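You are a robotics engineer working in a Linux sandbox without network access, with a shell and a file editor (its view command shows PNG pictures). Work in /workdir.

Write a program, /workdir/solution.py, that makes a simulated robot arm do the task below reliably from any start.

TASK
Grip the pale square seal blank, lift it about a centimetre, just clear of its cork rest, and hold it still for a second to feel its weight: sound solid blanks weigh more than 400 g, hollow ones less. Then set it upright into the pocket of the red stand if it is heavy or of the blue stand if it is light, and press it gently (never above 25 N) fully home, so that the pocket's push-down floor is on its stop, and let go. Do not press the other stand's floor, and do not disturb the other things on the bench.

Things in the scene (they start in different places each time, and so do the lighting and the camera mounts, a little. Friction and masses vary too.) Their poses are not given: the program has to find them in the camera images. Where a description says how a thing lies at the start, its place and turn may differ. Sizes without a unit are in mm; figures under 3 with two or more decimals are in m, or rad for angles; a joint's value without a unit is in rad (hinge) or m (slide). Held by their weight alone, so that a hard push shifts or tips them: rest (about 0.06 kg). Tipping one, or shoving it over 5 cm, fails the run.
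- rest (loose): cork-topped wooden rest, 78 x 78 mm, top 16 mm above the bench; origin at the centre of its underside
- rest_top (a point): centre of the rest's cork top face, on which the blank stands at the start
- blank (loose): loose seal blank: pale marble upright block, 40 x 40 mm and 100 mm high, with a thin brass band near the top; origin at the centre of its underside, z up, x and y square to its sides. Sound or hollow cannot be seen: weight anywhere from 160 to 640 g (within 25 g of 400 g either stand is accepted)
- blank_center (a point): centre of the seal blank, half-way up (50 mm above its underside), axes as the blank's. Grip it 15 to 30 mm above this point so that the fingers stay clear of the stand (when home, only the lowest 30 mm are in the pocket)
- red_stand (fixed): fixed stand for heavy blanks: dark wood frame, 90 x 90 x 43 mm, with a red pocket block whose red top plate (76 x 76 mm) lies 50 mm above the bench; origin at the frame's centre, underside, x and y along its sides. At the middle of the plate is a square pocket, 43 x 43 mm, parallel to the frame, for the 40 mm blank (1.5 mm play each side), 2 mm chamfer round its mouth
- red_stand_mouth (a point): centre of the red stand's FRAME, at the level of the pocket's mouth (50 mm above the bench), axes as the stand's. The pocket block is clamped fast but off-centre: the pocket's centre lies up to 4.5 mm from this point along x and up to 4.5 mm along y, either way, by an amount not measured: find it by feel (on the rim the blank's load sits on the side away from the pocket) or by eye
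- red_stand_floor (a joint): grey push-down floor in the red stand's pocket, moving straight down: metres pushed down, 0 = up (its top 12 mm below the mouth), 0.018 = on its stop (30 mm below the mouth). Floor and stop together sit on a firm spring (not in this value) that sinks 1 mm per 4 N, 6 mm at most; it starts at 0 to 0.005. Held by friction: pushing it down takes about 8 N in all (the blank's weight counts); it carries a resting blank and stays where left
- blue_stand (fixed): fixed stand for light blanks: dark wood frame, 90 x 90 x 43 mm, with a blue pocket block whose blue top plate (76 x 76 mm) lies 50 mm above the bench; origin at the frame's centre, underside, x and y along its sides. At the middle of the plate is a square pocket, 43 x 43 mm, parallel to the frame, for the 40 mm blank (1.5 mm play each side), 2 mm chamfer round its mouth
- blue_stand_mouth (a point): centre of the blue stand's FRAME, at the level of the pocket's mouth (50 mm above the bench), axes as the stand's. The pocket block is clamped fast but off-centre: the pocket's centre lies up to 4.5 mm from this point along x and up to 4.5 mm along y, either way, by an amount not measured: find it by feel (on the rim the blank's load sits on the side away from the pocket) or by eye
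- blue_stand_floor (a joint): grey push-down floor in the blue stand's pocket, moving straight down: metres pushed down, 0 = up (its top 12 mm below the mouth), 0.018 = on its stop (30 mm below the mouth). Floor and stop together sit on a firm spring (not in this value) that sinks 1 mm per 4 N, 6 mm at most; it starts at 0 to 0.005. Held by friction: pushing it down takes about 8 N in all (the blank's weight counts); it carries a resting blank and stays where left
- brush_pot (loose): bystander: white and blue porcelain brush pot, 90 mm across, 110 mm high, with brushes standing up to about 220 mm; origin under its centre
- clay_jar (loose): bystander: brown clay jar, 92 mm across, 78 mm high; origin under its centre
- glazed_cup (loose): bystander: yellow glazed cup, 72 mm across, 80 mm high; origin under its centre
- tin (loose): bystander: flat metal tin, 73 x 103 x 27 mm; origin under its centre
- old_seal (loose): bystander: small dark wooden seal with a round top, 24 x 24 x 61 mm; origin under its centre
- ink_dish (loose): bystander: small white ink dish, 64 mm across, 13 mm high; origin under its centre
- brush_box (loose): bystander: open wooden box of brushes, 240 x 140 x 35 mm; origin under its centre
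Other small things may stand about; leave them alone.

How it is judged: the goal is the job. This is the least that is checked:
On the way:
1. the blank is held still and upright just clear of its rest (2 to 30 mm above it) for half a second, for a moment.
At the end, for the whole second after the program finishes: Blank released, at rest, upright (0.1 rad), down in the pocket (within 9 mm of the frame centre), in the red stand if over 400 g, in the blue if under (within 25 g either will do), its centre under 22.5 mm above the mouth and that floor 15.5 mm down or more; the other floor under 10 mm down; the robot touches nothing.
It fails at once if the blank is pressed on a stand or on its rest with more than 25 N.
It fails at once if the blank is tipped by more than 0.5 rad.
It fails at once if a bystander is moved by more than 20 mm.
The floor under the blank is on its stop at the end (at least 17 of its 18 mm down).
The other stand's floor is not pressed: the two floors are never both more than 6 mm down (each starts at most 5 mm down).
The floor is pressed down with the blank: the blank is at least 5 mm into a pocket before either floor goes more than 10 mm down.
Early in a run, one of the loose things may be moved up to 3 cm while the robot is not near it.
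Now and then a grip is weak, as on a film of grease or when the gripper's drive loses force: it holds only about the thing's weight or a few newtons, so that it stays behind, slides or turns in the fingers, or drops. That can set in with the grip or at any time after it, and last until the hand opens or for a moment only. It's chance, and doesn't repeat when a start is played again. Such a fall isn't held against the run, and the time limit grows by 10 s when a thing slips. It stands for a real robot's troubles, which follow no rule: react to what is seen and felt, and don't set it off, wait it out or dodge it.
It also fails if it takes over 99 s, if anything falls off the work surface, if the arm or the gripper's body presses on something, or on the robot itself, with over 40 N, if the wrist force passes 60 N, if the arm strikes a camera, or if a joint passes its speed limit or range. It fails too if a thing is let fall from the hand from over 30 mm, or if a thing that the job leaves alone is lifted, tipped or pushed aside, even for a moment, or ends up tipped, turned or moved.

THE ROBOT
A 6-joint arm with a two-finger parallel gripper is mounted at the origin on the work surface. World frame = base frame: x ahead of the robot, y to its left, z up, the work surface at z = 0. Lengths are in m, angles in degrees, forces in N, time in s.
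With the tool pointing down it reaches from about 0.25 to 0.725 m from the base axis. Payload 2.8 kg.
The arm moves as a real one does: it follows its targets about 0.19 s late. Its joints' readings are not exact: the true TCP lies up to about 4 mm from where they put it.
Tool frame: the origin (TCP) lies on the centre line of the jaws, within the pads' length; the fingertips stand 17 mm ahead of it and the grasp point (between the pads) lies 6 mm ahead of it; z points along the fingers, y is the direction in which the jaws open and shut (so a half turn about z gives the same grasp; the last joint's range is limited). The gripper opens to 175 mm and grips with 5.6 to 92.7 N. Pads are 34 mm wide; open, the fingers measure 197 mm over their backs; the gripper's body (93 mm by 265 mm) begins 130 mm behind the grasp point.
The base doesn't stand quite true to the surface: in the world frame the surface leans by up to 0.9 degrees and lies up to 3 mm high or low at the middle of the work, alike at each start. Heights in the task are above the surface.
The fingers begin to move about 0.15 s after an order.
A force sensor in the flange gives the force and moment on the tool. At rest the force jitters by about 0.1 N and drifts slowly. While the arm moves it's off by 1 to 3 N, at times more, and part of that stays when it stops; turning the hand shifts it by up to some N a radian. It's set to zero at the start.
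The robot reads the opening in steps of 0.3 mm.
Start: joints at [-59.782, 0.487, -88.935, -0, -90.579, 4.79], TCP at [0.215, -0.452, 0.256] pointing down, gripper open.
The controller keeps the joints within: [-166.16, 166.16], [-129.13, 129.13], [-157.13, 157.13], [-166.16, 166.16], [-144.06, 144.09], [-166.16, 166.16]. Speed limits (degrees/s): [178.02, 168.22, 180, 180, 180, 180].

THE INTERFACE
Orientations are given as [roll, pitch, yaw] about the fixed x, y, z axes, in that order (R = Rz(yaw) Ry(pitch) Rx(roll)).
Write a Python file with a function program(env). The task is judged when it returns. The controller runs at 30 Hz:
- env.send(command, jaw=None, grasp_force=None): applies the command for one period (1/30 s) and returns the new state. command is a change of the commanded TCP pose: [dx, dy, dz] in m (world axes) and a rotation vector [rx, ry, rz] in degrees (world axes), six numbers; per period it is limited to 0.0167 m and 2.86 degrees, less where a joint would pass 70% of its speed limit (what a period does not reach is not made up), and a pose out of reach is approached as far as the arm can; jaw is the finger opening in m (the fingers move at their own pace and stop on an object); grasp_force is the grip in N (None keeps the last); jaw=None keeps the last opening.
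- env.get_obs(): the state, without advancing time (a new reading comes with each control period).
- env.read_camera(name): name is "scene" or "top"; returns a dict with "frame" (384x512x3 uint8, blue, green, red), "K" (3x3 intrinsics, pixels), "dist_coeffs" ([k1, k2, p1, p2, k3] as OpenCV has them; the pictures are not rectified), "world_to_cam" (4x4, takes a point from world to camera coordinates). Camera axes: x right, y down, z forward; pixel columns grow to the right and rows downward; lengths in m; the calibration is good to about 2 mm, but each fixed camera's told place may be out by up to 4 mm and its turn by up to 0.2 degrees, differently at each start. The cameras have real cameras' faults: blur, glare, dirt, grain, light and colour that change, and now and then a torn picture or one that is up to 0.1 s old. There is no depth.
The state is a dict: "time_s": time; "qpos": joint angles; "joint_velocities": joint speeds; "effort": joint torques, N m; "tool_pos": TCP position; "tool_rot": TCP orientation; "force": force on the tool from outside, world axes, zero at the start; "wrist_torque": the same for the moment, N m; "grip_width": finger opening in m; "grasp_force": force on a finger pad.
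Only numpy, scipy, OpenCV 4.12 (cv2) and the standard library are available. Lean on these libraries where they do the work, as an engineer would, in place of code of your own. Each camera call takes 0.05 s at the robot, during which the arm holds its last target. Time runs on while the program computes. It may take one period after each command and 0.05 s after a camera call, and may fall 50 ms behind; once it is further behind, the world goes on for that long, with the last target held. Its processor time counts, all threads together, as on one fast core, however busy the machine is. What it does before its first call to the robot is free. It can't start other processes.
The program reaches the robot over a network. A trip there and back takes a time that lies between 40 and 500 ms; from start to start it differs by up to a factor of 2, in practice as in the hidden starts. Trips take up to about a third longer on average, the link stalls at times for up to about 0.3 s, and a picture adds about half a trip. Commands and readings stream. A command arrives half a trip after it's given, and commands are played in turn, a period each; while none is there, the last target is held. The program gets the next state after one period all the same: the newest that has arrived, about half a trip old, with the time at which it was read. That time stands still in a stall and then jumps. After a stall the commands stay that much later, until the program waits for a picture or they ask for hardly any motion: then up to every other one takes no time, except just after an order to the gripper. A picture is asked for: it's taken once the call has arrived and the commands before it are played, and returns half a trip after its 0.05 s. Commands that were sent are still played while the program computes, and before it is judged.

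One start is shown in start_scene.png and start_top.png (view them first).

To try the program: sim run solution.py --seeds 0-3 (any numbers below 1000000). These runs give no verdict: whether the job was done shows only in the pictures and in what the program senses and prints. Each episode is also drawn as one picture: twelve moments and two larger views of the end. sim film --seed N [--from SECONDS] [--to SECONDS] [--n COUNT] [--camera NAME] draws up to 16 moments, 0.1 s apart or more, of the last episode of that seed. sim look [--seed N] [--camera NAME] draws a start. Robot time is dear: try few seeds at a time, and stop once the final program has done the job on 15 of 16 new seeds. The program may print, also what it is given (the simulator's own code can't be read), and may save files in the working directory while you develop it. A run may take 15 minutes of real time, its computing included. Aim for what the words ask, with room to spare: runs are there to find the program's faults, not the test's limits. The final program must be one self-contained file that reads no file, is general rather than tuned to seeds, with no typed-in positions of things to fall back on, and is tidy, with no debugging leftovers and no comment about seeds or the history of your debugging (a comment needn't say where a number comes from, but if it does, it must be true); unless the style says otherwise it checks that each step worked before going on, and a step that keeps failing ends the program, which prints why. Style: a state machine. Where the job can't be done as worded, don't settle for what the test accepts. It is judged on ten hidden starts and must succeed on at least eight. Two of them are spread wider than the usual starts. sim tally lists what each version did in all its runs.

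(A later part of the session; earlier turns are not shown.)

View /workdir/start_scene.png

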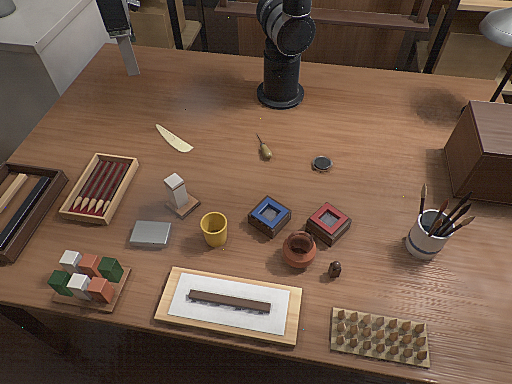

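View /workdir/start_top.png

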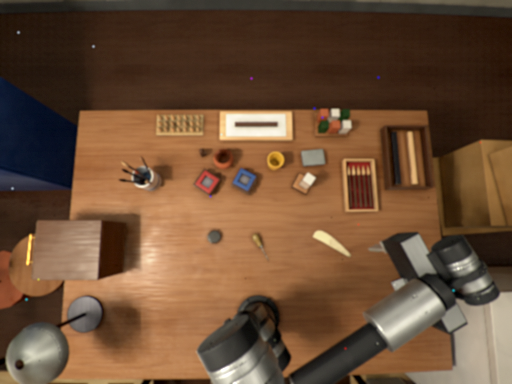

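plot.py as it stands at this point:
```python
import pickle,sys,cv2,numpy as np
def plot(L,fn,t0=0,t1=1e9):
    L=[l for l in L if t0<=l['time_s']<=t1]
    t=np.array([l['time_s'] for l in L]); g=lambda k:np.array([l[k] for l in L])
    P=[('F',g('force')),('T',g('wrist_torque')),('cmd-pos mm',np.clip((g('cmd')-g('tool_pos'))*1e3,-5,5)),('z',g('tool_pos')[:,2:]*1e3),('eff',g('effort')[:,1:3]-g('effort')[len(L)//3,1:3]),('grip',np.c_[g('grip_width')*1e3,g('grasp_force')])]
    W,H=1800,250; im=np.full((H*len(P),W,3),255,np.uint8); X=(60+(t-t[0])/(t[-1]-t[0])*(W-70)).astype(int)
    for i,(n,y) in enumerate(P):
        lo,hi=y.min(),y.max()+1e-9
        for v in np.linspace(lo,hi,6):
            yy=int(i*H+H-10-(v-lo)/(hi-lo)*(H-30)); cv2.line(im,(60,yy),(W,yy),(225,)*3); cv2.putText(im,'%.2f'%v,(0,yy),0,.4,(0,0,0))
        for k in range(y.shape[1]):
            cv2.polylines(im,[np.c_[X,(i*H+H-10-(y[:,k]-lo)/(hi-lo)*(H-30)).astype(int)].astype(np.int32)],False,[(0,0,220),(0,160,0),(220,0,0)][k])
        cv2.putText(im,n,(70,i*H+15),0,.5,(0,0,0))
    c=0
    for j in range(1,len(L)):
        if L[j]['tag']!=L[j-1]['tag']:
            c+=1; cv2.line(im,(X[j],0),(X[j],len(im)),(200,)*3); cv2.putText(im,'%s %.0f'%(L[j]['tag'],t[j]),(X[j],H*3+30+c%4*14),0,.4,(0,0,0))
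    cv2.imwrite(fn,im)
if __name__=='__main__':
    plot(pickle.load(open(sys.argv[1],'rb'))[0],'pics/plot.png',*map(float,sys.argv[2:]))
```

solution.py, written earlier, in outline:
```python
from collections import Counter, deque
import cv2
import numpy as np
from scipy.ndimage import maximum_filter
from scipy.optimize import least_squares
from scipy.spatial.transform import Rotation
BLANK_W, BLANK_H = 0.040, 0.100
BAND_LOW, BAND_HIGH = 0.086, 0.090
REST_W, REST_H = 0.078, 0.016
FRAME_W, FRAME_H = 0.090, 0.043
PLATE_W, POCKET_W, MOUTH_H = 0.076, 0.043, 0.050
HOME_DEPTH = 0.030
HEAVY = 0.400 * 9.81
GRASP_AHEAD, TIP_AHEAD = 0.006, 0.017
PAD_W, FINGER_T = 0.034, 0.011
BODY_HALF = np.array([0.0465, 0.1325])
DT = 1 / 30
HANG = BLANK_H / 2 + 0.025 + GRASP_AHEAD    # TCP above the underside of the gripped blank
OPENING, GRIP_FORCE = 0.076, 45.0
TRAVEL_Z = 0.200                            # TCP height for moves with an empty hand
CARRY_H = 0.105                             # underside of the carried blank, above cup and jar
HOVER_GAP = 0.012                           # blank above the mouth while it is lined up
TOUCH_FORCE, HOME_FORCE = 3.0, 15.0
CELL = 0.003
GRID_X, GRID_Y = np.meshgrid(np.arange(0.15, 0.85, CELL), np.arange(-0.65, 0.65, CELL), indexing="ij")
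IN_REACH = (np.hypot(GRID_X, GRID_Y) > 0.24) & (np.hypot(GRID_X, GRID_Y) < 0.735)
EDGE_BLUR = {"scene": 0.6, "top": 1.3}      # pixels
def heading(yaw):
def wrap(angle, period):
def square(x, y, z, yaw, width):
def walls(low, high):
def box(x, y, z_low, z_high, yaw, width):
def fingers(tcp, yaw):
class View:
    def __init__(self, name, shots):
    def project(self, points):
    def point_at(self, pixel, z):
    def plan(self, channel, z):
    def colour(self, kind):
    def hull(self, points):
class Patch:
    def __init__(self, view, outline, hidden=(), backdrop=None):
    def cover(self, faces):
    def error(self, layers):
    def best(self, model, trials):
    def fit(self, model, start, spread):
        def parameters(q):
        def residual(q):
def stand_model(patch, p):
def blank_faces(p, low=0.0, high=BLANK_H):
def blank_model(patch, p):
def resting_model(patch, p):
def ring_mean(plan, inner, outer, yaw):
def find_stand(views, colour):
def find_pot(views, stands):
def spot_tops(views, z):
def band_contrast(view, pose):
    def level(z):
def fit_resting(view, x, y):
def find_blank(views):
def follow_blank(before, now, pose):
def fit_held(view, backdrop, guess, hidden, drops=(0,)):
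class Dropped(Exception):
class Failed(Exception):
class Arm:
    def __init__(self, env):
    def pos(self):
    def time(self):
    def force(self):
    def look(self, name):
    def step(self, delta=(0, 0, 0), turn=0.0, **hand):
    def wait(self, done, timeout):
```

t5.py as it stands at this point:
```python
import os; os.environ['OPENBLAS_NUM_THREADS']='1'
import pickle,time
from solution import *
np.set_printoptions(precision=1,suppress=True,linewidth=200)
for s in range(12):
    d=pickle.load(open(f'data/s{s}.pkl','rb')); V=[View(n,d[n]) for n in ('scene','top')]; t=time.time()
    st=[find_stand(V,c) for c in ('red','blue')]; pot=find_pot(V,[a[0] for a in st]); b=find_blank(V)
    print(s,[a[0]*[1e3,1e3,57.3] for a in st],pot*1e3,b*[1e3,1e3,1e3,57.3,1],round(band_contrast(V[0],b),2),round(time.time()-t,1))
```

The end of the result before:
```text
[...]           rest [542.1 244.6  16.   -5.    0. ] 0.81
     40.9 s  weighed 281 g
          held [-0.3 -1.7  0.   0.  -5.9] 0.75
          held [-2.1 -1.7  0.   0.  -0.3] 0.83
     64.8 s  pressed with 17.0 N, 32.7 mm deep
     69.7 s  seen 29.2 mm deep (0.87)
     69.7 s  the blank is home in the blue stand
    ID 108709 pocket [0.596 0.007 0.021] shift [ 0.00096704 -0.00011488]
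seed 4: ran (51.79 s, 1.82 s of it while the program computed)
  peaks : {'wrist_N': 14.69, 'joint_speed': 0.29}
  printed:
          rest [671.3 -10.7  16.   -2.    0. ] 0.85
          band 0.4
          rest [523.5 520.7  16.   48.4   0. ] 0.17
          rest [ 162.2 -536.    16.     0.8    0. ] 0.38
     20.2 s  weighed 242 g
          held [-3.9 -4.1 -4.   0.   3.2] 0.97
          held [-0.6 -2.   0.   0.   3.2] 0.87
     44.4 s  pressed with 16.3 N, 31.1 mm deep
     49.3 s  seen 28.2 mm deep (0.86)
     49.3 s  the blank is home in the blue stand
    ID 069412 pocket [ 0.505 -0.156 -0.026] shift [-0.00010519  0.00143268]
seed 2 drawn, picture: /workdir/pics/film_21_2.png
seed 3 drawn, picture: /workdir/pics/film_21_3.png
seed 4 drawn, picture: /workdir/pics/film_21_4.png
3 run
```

```bash
cd /workdir; python3 plot.py data/r117148.pkl 26 52; cp pics/plot.png pics/p1.png; python3 plot.py data/r108709.pkl 12 70; cp pics/plot.png pics/p2.png
cat > held.py <<'E'
import pickle,sys
from solution import *
ims=[]
for ID in sys.argv[1:]:
  L,S,F,I=pickle.load(open(f'data/r{ID}.pkl','rb'))
  for n,a,(pose,ex) in F[:4]:
    v=View('scene',[s[3] for s in S[n-3:n]]); u,w=v.project(pose[:3]+[0,0,.035]).astype(int)
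    im=cv2.resize(v.image[w-32:w+32,u-24:u+24].astype(np.uint8),None,fx=6,fy=6,interpolation=cv2.INTER_CUBIC); im2=im.copy()
    pk=I['stands'][I['colour']]
    for f in list(blank_faces(pose)): cv2.polylines(im2,[np.int32(((v.project(f)-[u-24,w-32]+.5)*6-.5)*16)],True,(0,255,0),1,cv2.LINE_AA,4)
    cv2.polylines(im2,[np.int32(((v.project(square(*pk[:2],.05,pk[2],.047))-[u-24,w-32]+.5)*6-.5)*16)],True,(0,255,255),1,cv2.LINE_AA,4)
    ims.append(np.hstack([im,im2]))
while len(ims)%3: ims.append(ims[0]*0)
cv2.imwrite('pics/z.png',np.vstack([np.hstack(ims[i:i+3]) for i in range(0,len(ims),3)]))
E
python3 held.py 117148 108709 069412
```

View /workdir/pics/p1.png

View /workdir/pics/p2.png

View /workdir/pics/z.png

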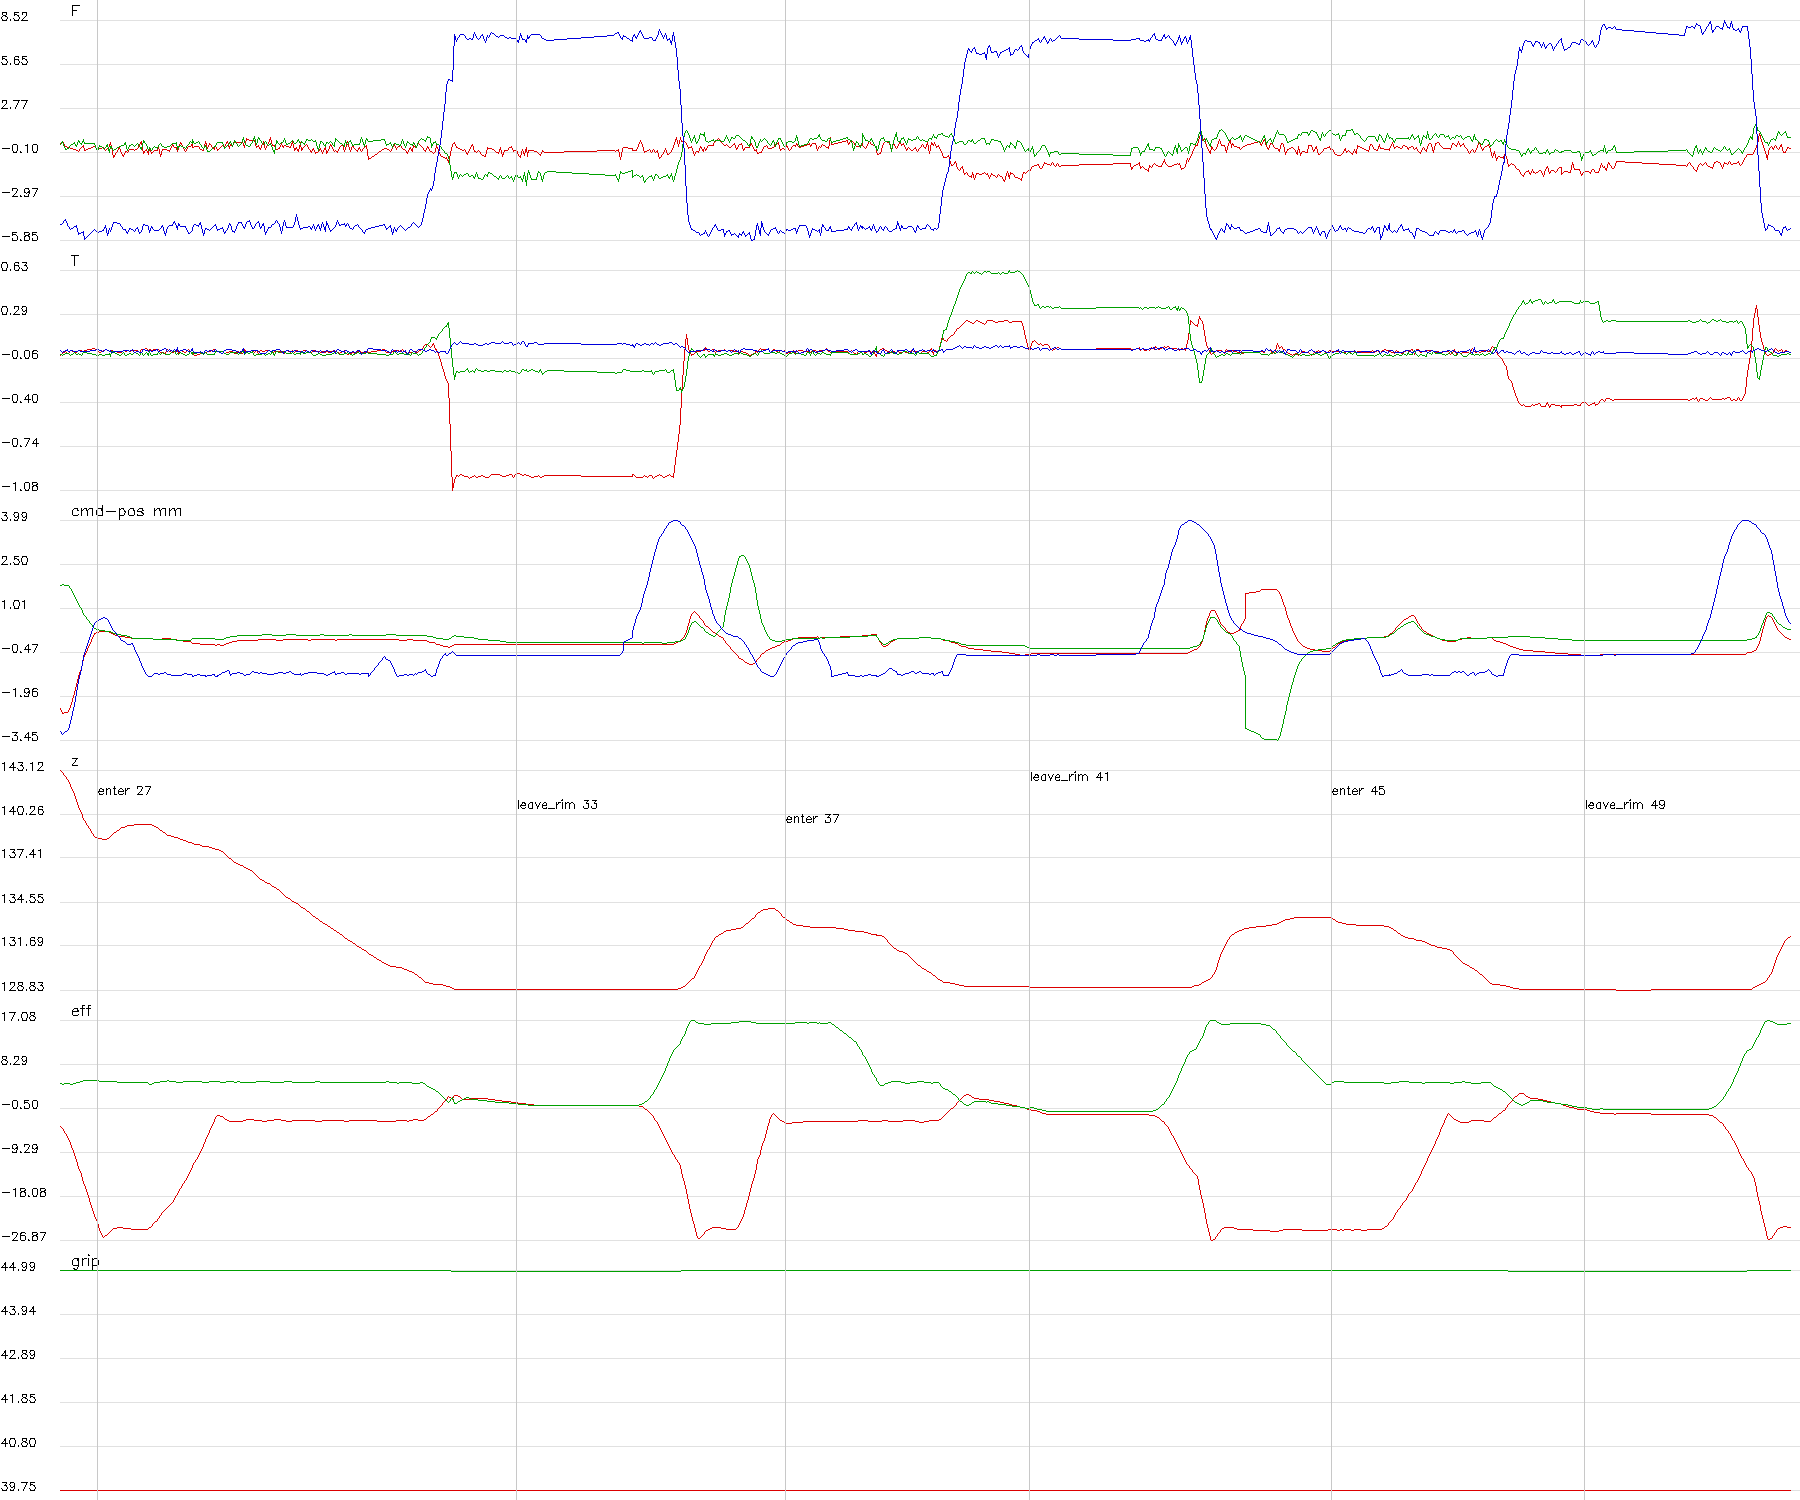

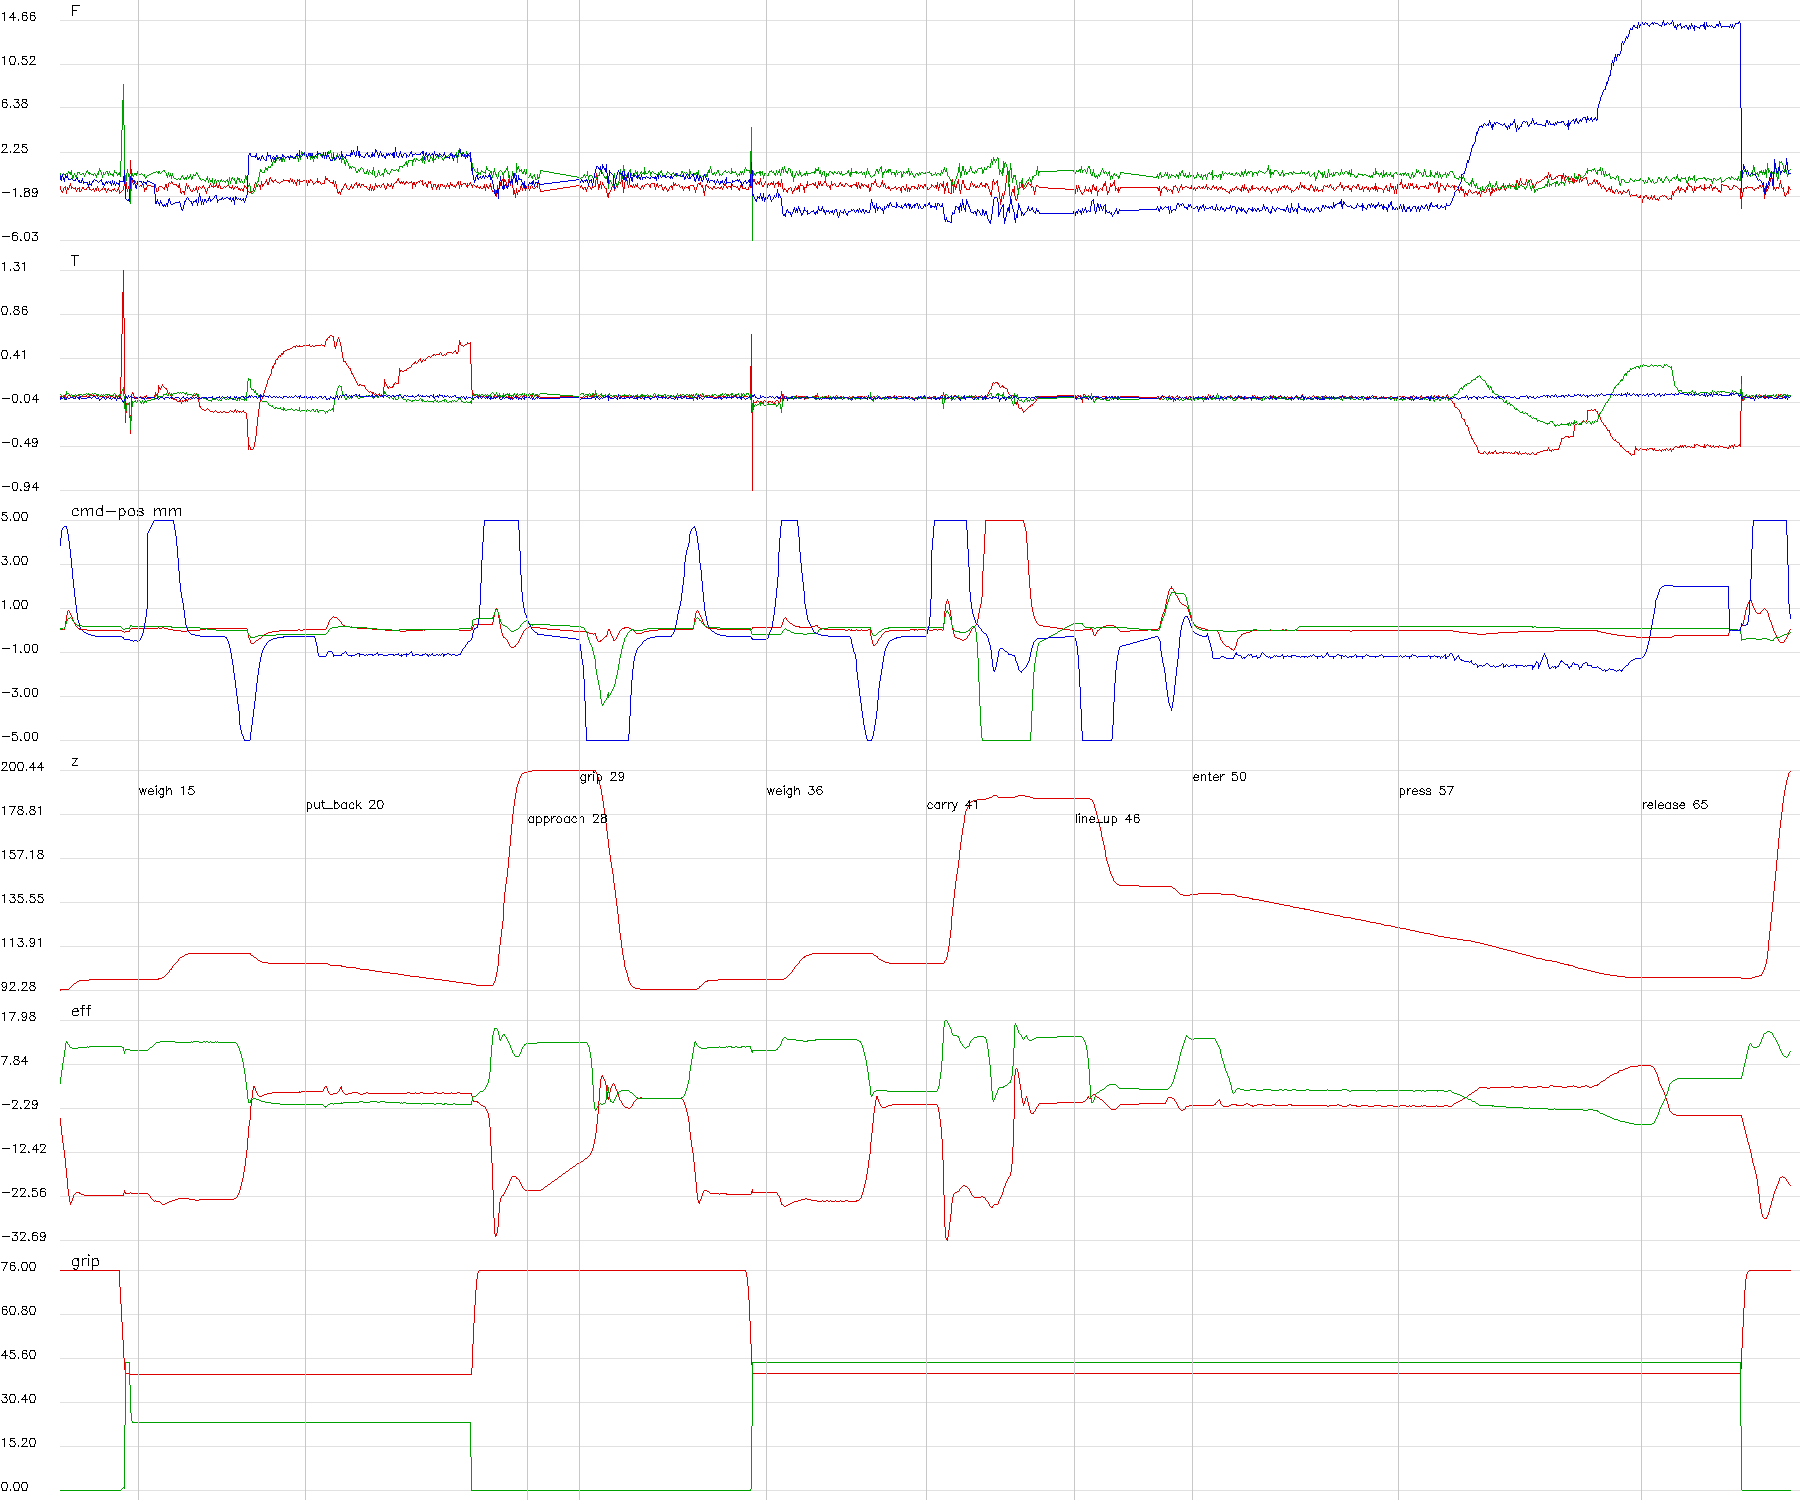

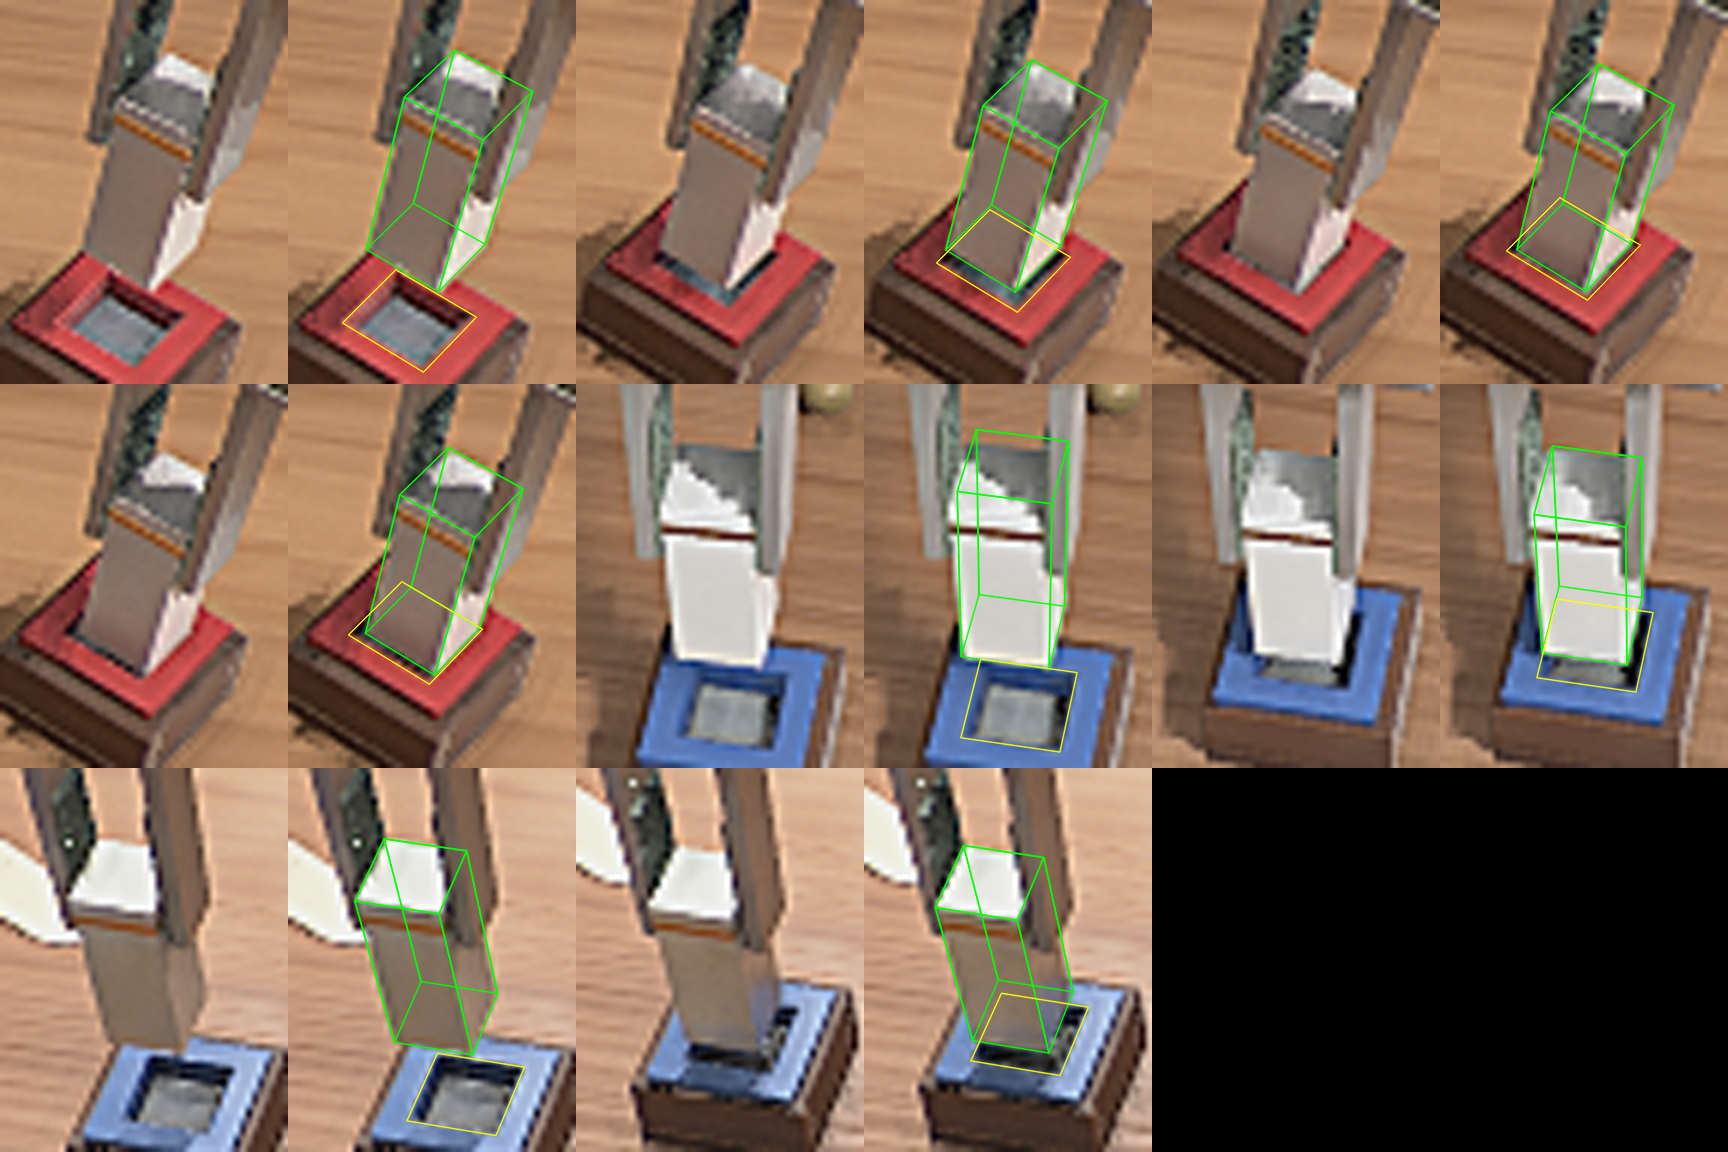

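```bash
cd /workdir; cat > t6.py <<'E'
import pickle,itertools
from solution import *
np.set_printoptions(precision=2,suppress=True,linewidth=200)
L,S,F,I=pickle.load(open('data/r117148.pkl','rb'))
pk=I['stands']['red']; Rm=np.array([heading(pk[2]-np.pi/2),heading(pk[2])])
bd=View('scene',[s[3] for s in S[:3]])
ims=[]
for n,a,(pose,ex) in F:
    l=L[S[n-1][2]-1]; g=L[S[n-1][2]-8:S[n-1][2]]
    f=np.mean([np.r_[x['force'],x['wrist_torque']] for x in g],0)-I['free']
    v=View('scene',[s[3] for s in S[n-3:n]])
    pt=Patch(v,blank_faces(pose),a[1],bd); fr=np.eye(5)[[0,1,3,4]]
    c,e=pt.fit(lambda p,c:blank_model(p,pose+c@fr),np.zeros(4),[.005,.005,.1,.04])
    print(Rm@(l['tool_pos'][:2]-pk[:2])*1e3,l['tool_pos'][2]*1e3,'vis',Rm@(pose[:2]-pk[:2])*1e3,'F',Rm@f[:2],f[2].round(1),'T',Rm@f[3:5],f[5].round(3),'dyaw',np.degrees(c[2]).round(1), l['tool_rot'])
    u,w=v.project([*pk[:2],.055]).astype(int)
    ims.append(cv2.resize(v.image[w-16:w+16,u-18:u+18].astype(np.uint8),None,fx=13,fy=13,interpolation=cv2.INTER_CUBIC))
ims.append(cv2.resize(bd.image[w-16:w+16,u-18:u+18].astype(np.uint8),None,fx=13,fy=13,interpolation=cv2.INTER_CUBIC))
cv2.imwrite('pics/z.png',np.vstack([np.hstack(ims[:4]),np.hstack(ims[4:8])]))
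for l in L:
    if 31.6<l['time_s']<32.6: print(round(l['time_s'],2),Rm@(l['tool_pos'][:2]-pk[:2])*1e3,(l['tool_pos'][2]*1e3).round(2),Rm@(l['force'][:2]-I['free'][:2]),(l['force'][2]-I['free'][2]).round(1),Rm@(l['wrist_torque'][:2]-I['free'][3:5]),l['wrist_torque'][2].round(3))
L=pickle.load(open('data/r108709.pkl','rb'))[0]
g=[l for l in L if 19<l['time_s']<25.5]
print(np.polyfit([l['wrist_torque'][0] for l in g],[l['force'][1] for l in g],1))
E
python3 t6.py
```

View /workdir/pics/z.png

```text
[ 0.98 -3.53] 186.4678091074462 vis [ 2.71 -1.07] F [ 0.6  -0.34] 0.2 T [0.01 0.02] 0.009 dyaw -1.0 [-179.99    0.    -30.52]
[ 0.67 -3.02] 143.73645687096678 vis [ 3.76 -0.3 ] F [ 0.25 -0.25] 0.2 T [-0.01  0.  ] 0.007 dyaw -1.8 [-179.99    0.    -30.49]
[-2.89 -2.8 ] 128.84575814434297 vis [-0.83 -0.19] F [ 0.98 -2.19] 12.8 T [-0.77 -0.61] 0.062 dyaw -1.0 [-179.98   -0.03  -30.48]
[-5.11 -0.51] 129.00874550232822 vis [-3.16  2.13] F [-0.49 -1.36] 12.6 T [-0.16  0.33] 0.02 dyaw -0.8 [-179.94   -0.02  -30.48]
[-1.84 -3.1 ] 128.8343271987027 vis [-0.22 -0.44] F [-0.65 -1.24] 13.4 T [-0.45  0.03] -0.011 dyaw -1.0 [-179.97   -0.05  -30.48]
[-2.37 -0.18] 129.15880957562365 vis [-1.22  2.29] F [-1.05 -1.34] 12.3 T [-0.35  0.46] 0.016 dyaw -1.1 [-179.95   -0.02  -30.48]
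[-1.1  -2.88] 128.91937532201896 vis [ 0.19 -0.38] F [ 0.07 -1.55] 12.5 T [-0.54 -0.09] 0.062 dyaw -1.1 [-179.97   -0.02  -30.48]
31.61 [-2.95 -2.79] 129.22 [-0.19 -0.39] 3.1 [-0.01  0.14] 0.003
31.64 [-2.94 -2.75] 129.2 [-0.12 -0.32] 4.1 [-0.05  0.11] -0.013
31.65 [-2.93 -2.74] 129.19 [ 0.31 -0.26] 4.4 [-0.04  0.11] -0.005
31.68 [-2.92 -2.72] 129.18 [ 0.02 -0.4 ] 5.2 [-0.09  0.12] -0.014
31.72 [-2.91 -2.71] 129.16 [-0.19 -0.69] 5.9 [-0.14  0.11] -0.007
31.79 [-2.88 -2.67] 129.1 [-0.11 -1.17] 8.7 [-0.28  0.08] -0.005
31.81 [-2.88 -2.65] 129.08 [-0.08 -1.15] 9.6 [-0.3   0.08] -0.024
31.84 [-2.87 -2.64] 129.06 [-0.25 -1.48] 10.0 [-0.34  0.08] -0.015
31.89 [-2.87 -2.76] 128.91 [ 1.52 -2.23] 9.9 [-0.9 -0.6] 0.047
31.93 [-2.88 -2.81] 128.84 [ 1.39 -1.74] 13.0 [-0.76 -0.67] 0.063
31.96 [-2.89 -2.8 ] 128.85 [ 1.13 -1.88] 12.5 [-0.76 -0.6 ] 0.05
31.99 [-2.89 -2.8 ] 128.85 [ 1.27 -2.25] 12.7 [-0.77 -0.61] 0.058
32.01 [-2.89 -2.8 ] 128.85 [ 1.1  -2.09] 13.0 [-0.75 -0.6 ] 0.07
32.04 [-2.89 -2.8 ] 128.85 [ 1.09 -2.22] 13.0 [-0.76 -0.6 ] 0.055
32.08 [-2.89 -2.8 ] 128.85 [ 1.12 -2.08] 12.9 [-0.77 -0.61] 0.059
32.12 [-2.89 -2.8 ] 128.84 [ 0.8 -2.2] 12.6 [-0.78 -0.59] 0.059
32.15 [-2.89 -2.8 ] 128.85 [ 1.06 -2.2 ] 12.7 [-0.78 -0.62] 0.049
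32.19 [-2.89 -2.8 ] 128.85 [ 1.39 -1.98] 12.6 [-0.77 -0.6 ] 0.047
32.23 [-2.89 -2.8 ] 128.85 [ 1.11 -2.39] 13.0 [-0.76 -0.61] 0.056
32.23 [-2.89 -2.8 ] 128.85 [ 1.11 -2.39] 13.0 [-0.76 -0.61] 0.056
32.26 [-2.89 -2.8 ] 128.85 [ 0.88 -2.07] 12.7 [-0.79 -0.59] 0.047
32.29 [-2.89 -2.8 ] 128.85 [ 1.17 -2.36] 12.6 [-0.77 -0.6 ] 0.04
32.35 [-2.89 -2.8 ] 128.85 [ 0.92 -2.52] 12.9 [-0.76 -0.6 ] 0.04
32.39 [-2.89 -2.8 ] 128.85 [ 0.67 -2.33] 12.4 [-0.78 -0.6 ] 0.058
32.42 [-2.89 -2.8 ] 128.85 [ 1.26 -2.1 ] 12.8 [-0.77 -0.61] 0.052
32.44 [-2.89 -2.8 ] 128.85 [ 1.1  -1.92] 12.7 [-0.78 -0.61] 0.052
32.44 [-2.89 -2.8 ] 128.85 [ 1.1  -1.92] 12.7 [-0.78 -0.61] 0.052
32.48 [-2.89 -2.8 ] 128.85 [ 1.12 -1.99] 13.1 [-0.76 -0.59] 0.06
32.48 [-2.89 -2.8 ] 128.85 [ 1.12 -1.99] 13.1 [-0.76 -0.59] 0.06
32.58 [-2.89 -2.8 ] 128.85 [ 1.02 -2.48] 12.7 [-0.76 -0.6 ] 0.06
[3.42 0.09]
```

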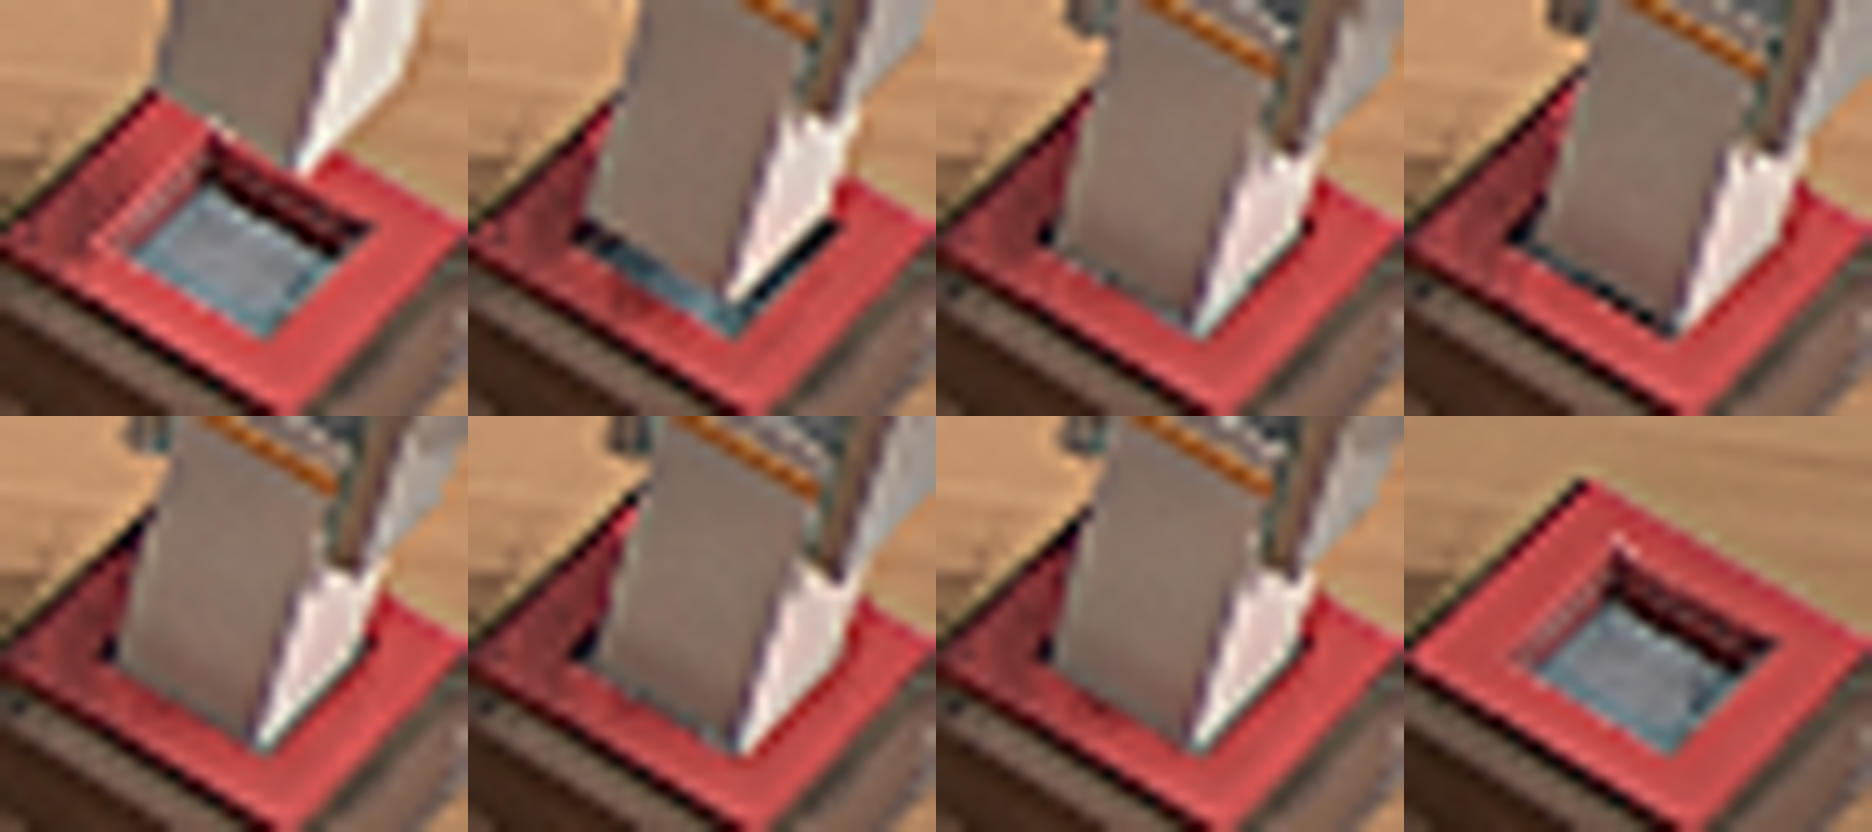

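```bash
cd /workdir; cat > t7.py <<'E'
import os; os.environ['OPENBLAS_NUM_THREADS']='1'
import pickle
from solution import *
np.set_printoptions(precision=1,suppress=True,linewidth=200)
def sm(patch,p):
    x,y,yaw,fx,fy,depth,th,pw,mw,tw=p
    mouth=square(x,y,MOUTH_H,yaw,mw); throat=square(x,y,MOUTH_H-.002,yaw,tw); floor=square(x,y,MOUTH_H-depth,yaw,tw)
    inside=patch.cover([floor]+walls(throat,floor))*patch.cover([throat])
    return [np.vstack([inside,patch.cover(walls(mouth,throat))]),patch.cover(box(x,y,MOUTH_H-th,MOUTH_H,yaw,pw)),patch.cover(box(x+fx,y+fy,0,FRAME_H,yaw,FRAME_W))]
A=[]
for s in (1,2,3,4,7,8,9,10,11):
    d=pickle.load(open(f'data/s{s}.pkl','rb')); V=[View(n,d[n]) for n in ('scene','top')]
    for c in ('red','blue'):
        x,y,yaw=find_stand(V,c)[0]
        out=[]
        for th in (.001,.003,.007):
            pt=Patch(V[0],box(x,y,.02,MOUTH_H,yaw,FRAME_W))
            p,e=pt.fit(sm,[x,y,yaw,0,0,.014,th,.076,.047,.043],[.003,.003,.1,.002,.002,.002,.002,.002,.002,.002])
            out.append((e,p))
        e,p=max(out,key=lambda o:o[0]); r=np.r_[p[:2]-[x,y],p[3:]]*1e3; A.append(r)
        print(s,c,r,[round(o[0],3) for o in out])
print(np.median(A,0))
# final pictures: blank known to be in the pocket
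ims=[]
for ID in ('108709','069412'):
    L,S,F,I=pickle.load(open(f'data/r{ID}.pkl','rb')); pk=I['stands'][I['colour']]
    for sl,z in ((S[:3],.05),(S[-3:],.07)):
        v=View('scene',[s[3] for s in sl]); u,w=v.project([*pk[:2],z]).astype(int)
        ims.append(cv2.resize(v.image[w-24:w+24,u-20:u+20].astype(np.uint8),None,fx=12,fy=12,interpolation=cv2.INTER_NEAREST))
cv2.imwrite('pics/z.png',np.hstack(ims))
E
python3 t7.py
```

View /workdir/pics/z.png

```text
1 red [-0.5 -0.   3.3 -1.9 18.1  5.2 75.8 46.  44.5] [np.float64(0.824), np.float64(0.824), np.float64(0.825)]
1 blue [ 0.1  0.1  2.2  0.2 22.1  3.1 75.3 44.5 44.5] [np.float64(0.916), np.float64(0.916), np.float64(0.91)]
2 red [ 0.1 -0.2  1.3 -0.7 12.4  1.9 76.3 43.2 38.1] [np.float64(0.885), np.float64(0.885), np.float64(0.886)]
2 blue [ 0.3  0.5 -1.8 -3.8 11.1  1.6 76.4 43.5 37.5] [np.float64(0.833), np.float64(0.832), np.float64(0.832)]
3 red [-0.6  0.   3.2  2.4 12.8  4.9 76.5 42.9 38.3] [np.float64(0.754), np.float64(0.753), np.float64(0.754)]
3 blue [ 0.2  0.2 -3.3  1.5 14.1  2.4 75.8 44.  38.5] [np.float64(0.848), np.float64(0.85), np.float64(0.85)]
4 red [ 0.2  0.6  0.6  0.1 16.9  1.5 76.9 43.4 39.2] [np.float64(0.885), np.float64(0.885), np.float64(0.885)]
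4 blue [ 0.4 -0.1 -2.4 -1.5 13.2  0.  76.7 44.4 41.1] [np.float64(0.883), np.float64(0.879), np.float64(0.878)]
7 red [ 0.2  0.2 -5.3  0.5 14.6  1.7 76.7 43.2 38.9] [np.float64(0.91), np.float64(0.91), np.float64(0.91)]
7 blue [ 0.8  0.3  1.8 -2.2 13.6  0.  77.7 44.2 40.1] [np.float64(0.916), np.float64(0.916), np.float64(0.916)]
8 red [ 0.1 -0.8 -1.6 -2.9 15.7  0.  76.5 44.3 41.6] [np.float64(0.886), np.float64(0.887), np.float64(0.886)]
8 blue [ 0.6 -0.3  2.4 -0.4 15.6  0.  76.9 45.  42.7] [np.float64(0.9), np.float64(0.9), np.float64(0.9)]
9 red [ 0.2  0.3  3.3 -1.4 12.1  1.1 76.7 44.2 39.3] [np.float64(0.833), np.float64(0.833), np.float64(0.833)]
9 blue [-0.9  0.  -4.3 -1.4 21.2  8.  76.5 44.9 44.2] [np.float64(0.855), np.float64(0.855), np.float64(0.856)]
10 red [-0.1  0.4 -2.8  0.  20.3  0.  77.2 44.2 42.3] [np.float64(0.855), np.float64(0.855), np.float64(0.859)]
10 blue [ 0.2  0.7 -2.4  1.7 14.8  1.8 76.6 42.9 42.1] [np.float64(0.716), np.float64(0.716), np.float64(0.716)]
11 red [-0.  -0.1 -0.5 -4.  13.8  2.6 75.9 44.1 40.4] [np.float64(0.892), np.float64(0.892), np.float64(0.891)]
11 blue [ 0.1  0.1  2.6  0.2 20.1  2.7 75.7 44.  44.8] [np.float64(0.914), np.float64(0.914), np.float64(0.914)]
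[ 0.2  0.1  0.  -0.5 14.7  1.8 76.5 44.1 40.7]
```

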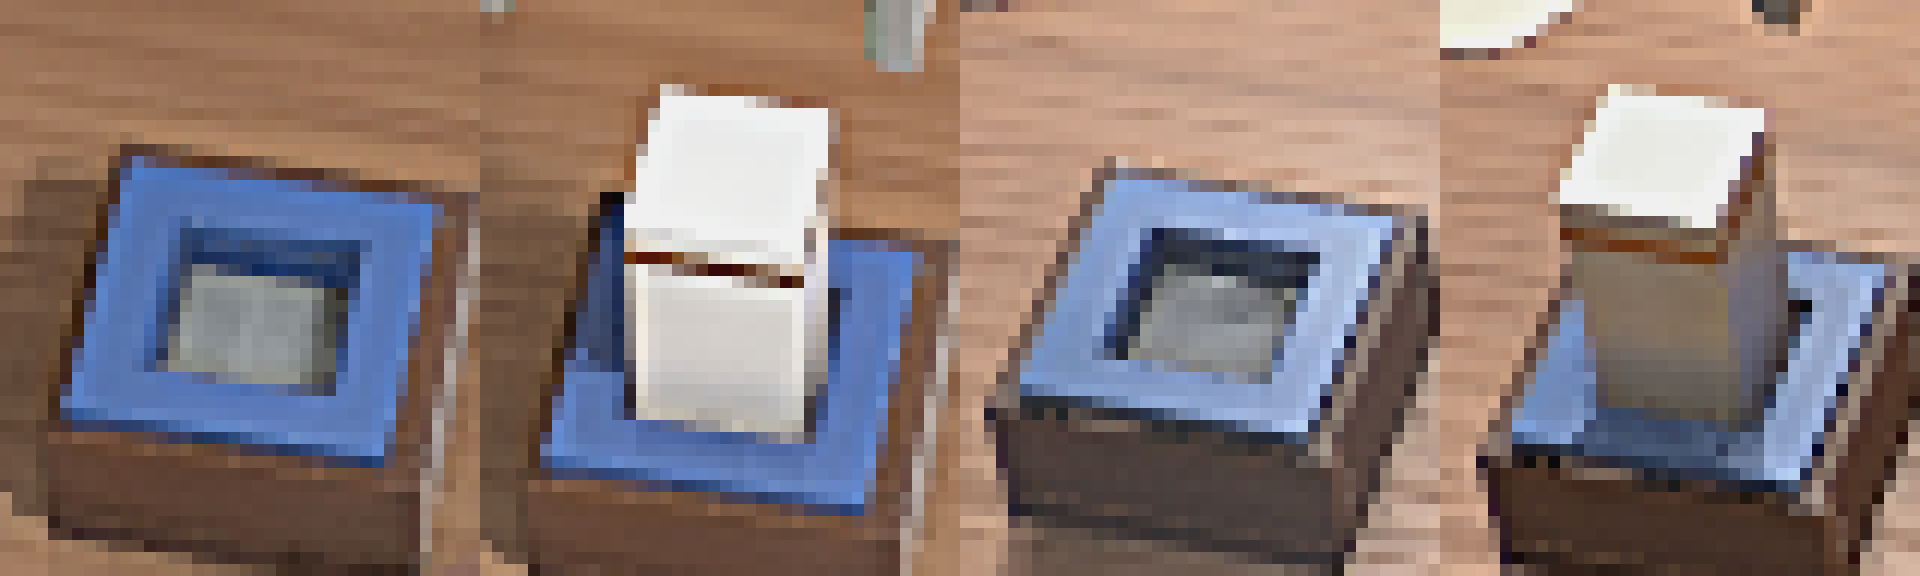

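```bash
cd /workdir; cat > calib.txt <<'E'

def _probe(self, xy, top, low):
    arm=self.arm
    arm.move(np.r_[xy,top],accel=.08); f0=arm.sense(.2); arm.target=np.r_[arm.target[:2],arm.pos[2]]; z1=None
    while arm.pos[2]>low:
        l=arm.force-f0[:3]
        if l[2]>2.5: z1=arm.pos[2]; break
        arm.creep(l*0,.0013)
    return z1,arm.sense(.4)-f0,arm.pos.copy()
def _enter(self):
    arm=self.arm; np.set_printoptions(precision=2,suppress=True)
    Rm=np.array([heading(arm.yaw),heading(arm.yaw+np.pi/2)])
    vis=arm.target[:2].copy(); d=self.scene.eye[:2]-vis; d/=np.linalg.norm(d); z0=MOUTH_H+self.hang
    print('view dir in tool',Rm@d)
    for back in (.003,0,.006):
        z1,l,p=_probe(self,vis-back*d,z0+.004,z0-.008); print('try',back,z1 and (z1-z0)*1e3,l)
        if z1 is None: break
        arm.move_z(z0+.004,accel=.05)
    else: return None
    c=arm.target[:2].copy()
    for ax in Rm:
        e=[]
        for s in (1,-1):
            f0=arm.sense(.2)
            while abs((arm.obs['wrist_torque']-f0[3:])[:2]).max()<.25 and abs((arm.pos[:2]-c)@ax)<.006:
                g=s*((arm.target-arm.pos)[:2]@ax)
                arm.step(np.r_[s*ax*DT*.003*(g<.0012),0])
            e.append((arm.pos[:2]-c)@ax); arm.move(np.r_[arm.pos[:2]-s*ax*.001,z0-.008],accel=.05)
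        print('walls',np.array(e)*1e3); c=c+ax*np.mean(e); arm.move(np.r_[c,z0-.008],accel=.05)
    print('true - vis (tool)',Rm@(c-vis)*1e3,' along view',(c-vis)@d*1e3,'TRUE',c*1e3)
    arm.move_z(z0+.012,accel=.05); self.see_held()
    for o in ((.008,0),(.0025,0),(-.0025,0),(0,.0025)):
        z1,l,p=_probe(self,c+np.array(o)@Rm,z0+.003,z0-.006)
        print('off',Rm@(p[:2]-c)*1e3,'z',z1 and round((z1-z0)*1e3,2),round((p[2]-z0)*1e3,2),'F',Rm@l[:2],l[2].round(1),'T',Rm@l[3:5],round(arm.time))
        if o[0]>.005: self.hang=p[2]-MOUTH_H; z0=p[2]; self.see_held()
        arm.move_z(z0+.003,accel=.05)
        if arm.time>90: break
_enter.__name__='enter'
Job.enter=_enter
E
cat solution.py calib.txt harness.txt > dev.py; sim run dev.py --seeds 2,5 ; cp data/r117148.pkl data/c2.pkl;  cp data/r113335.pkl data/c5.pkl
```

```text
seed 2: ran (72.69 s, 2.09 s of it while the program computed)
  peaks (forces smoothed over 0.04 s; joint_speed as a share of its limit): {'wrist_N': 9.35, 'joint_speed': 0.35}
  printed:
          rest [477.1 -86.   16.   88.2   0. ] 0.84
          band 0.82
     18.7 s  weighed 546 g
          held [ 1.9 -2.2  0.   0.   0.1] 0.83
          held [ 3.1 -2.1  0.   0.  -0.7] 0.84
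    view dir in tool [0.93 0.37]
    try 0.003 None [-0.36 -0.01  0.22  0.    0.01 -0.01]
    walls [ 2.18 -0.92]
    walls [ 0.91 -2.22]
    true - vis (tool) [-2.15 -1.77]  along view -2.6580452371088867 TRUE [444.16 277.59]
          held [-0.8  0.1  0.   0.  -0.2] 0.8
    off [8.35 0.2 ] z -1.73 -2.05 F [-0.24 -2.05] 13.6 T [-0.73 -0.05] 53
          held [0.4 0.1 0.  0.  0.1] 0.78
    off [2.6  0.29] z 0.19 -0.12 F [-0.13 -1.73] 11.8 T [-0.65 -0.34] 59
    off [-2.42  0.11] z 0.35 -0.01 F [-1.7  -1.15] 12.3 T [-0.41  0.9 ] 64
    off [0.17 2.78] z 0.35 -0.01 F [-1.31 -1.2 ] 11.7 T [-0.18  0.62] 70
    ID 117148 pocket [0.45 0.28 1.04] shift [-0. -0.]
seed 5: ran (33.61 s, 1.5 s of it while the program computed)
  peaks (forces smoothed over 0.04 s; joint_speed as a share of its limit): {'wrist_N': 3.2, 'joint_speed': 0.54}
  printed:
          rest [ 527.8 -204.7   16.    68.7    0. ] 0.82
          band 0.62
     19.2 s  weighed 208 g
          held [  4.3  -7.8  -4.    0.  -13.3] 0.75
          held [ 3.7 -5.8  0.   0.  -0. ] 0.58
     26.8 s  the blank is not to be seen above the pocket
          held [ 3.7 -5.8  0.   0.  -0.2] 0.58
     28.2 s  the blank is not to be seen above the pocket
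          held [ 4.2 -5.9  0.   0.  -0.6] 0.59
     29.6 s  the blank is not to be seen above the pocket
          held [ 4.  -5.8  0.   0.  -0.5] 0.59
     30.9 s  the blank is not to be seen above the pocket
          held [ 3.8 -5.8  0.   0.  -0.2] 0.58
     32.1 s  the blank is not to be seen above the pocket
     32.1 s  stopped: step 'line_up' keeps failing
    ID 113335 pocket [0.51  0.135 1.254] shift [-0.00181146  0.0006779 ]
seed 2 drawn, picture: /workdir/pics/film_23_2.png
seed 5 drawn, picture: /workdir/pics/film_23_5.png
2 run
```

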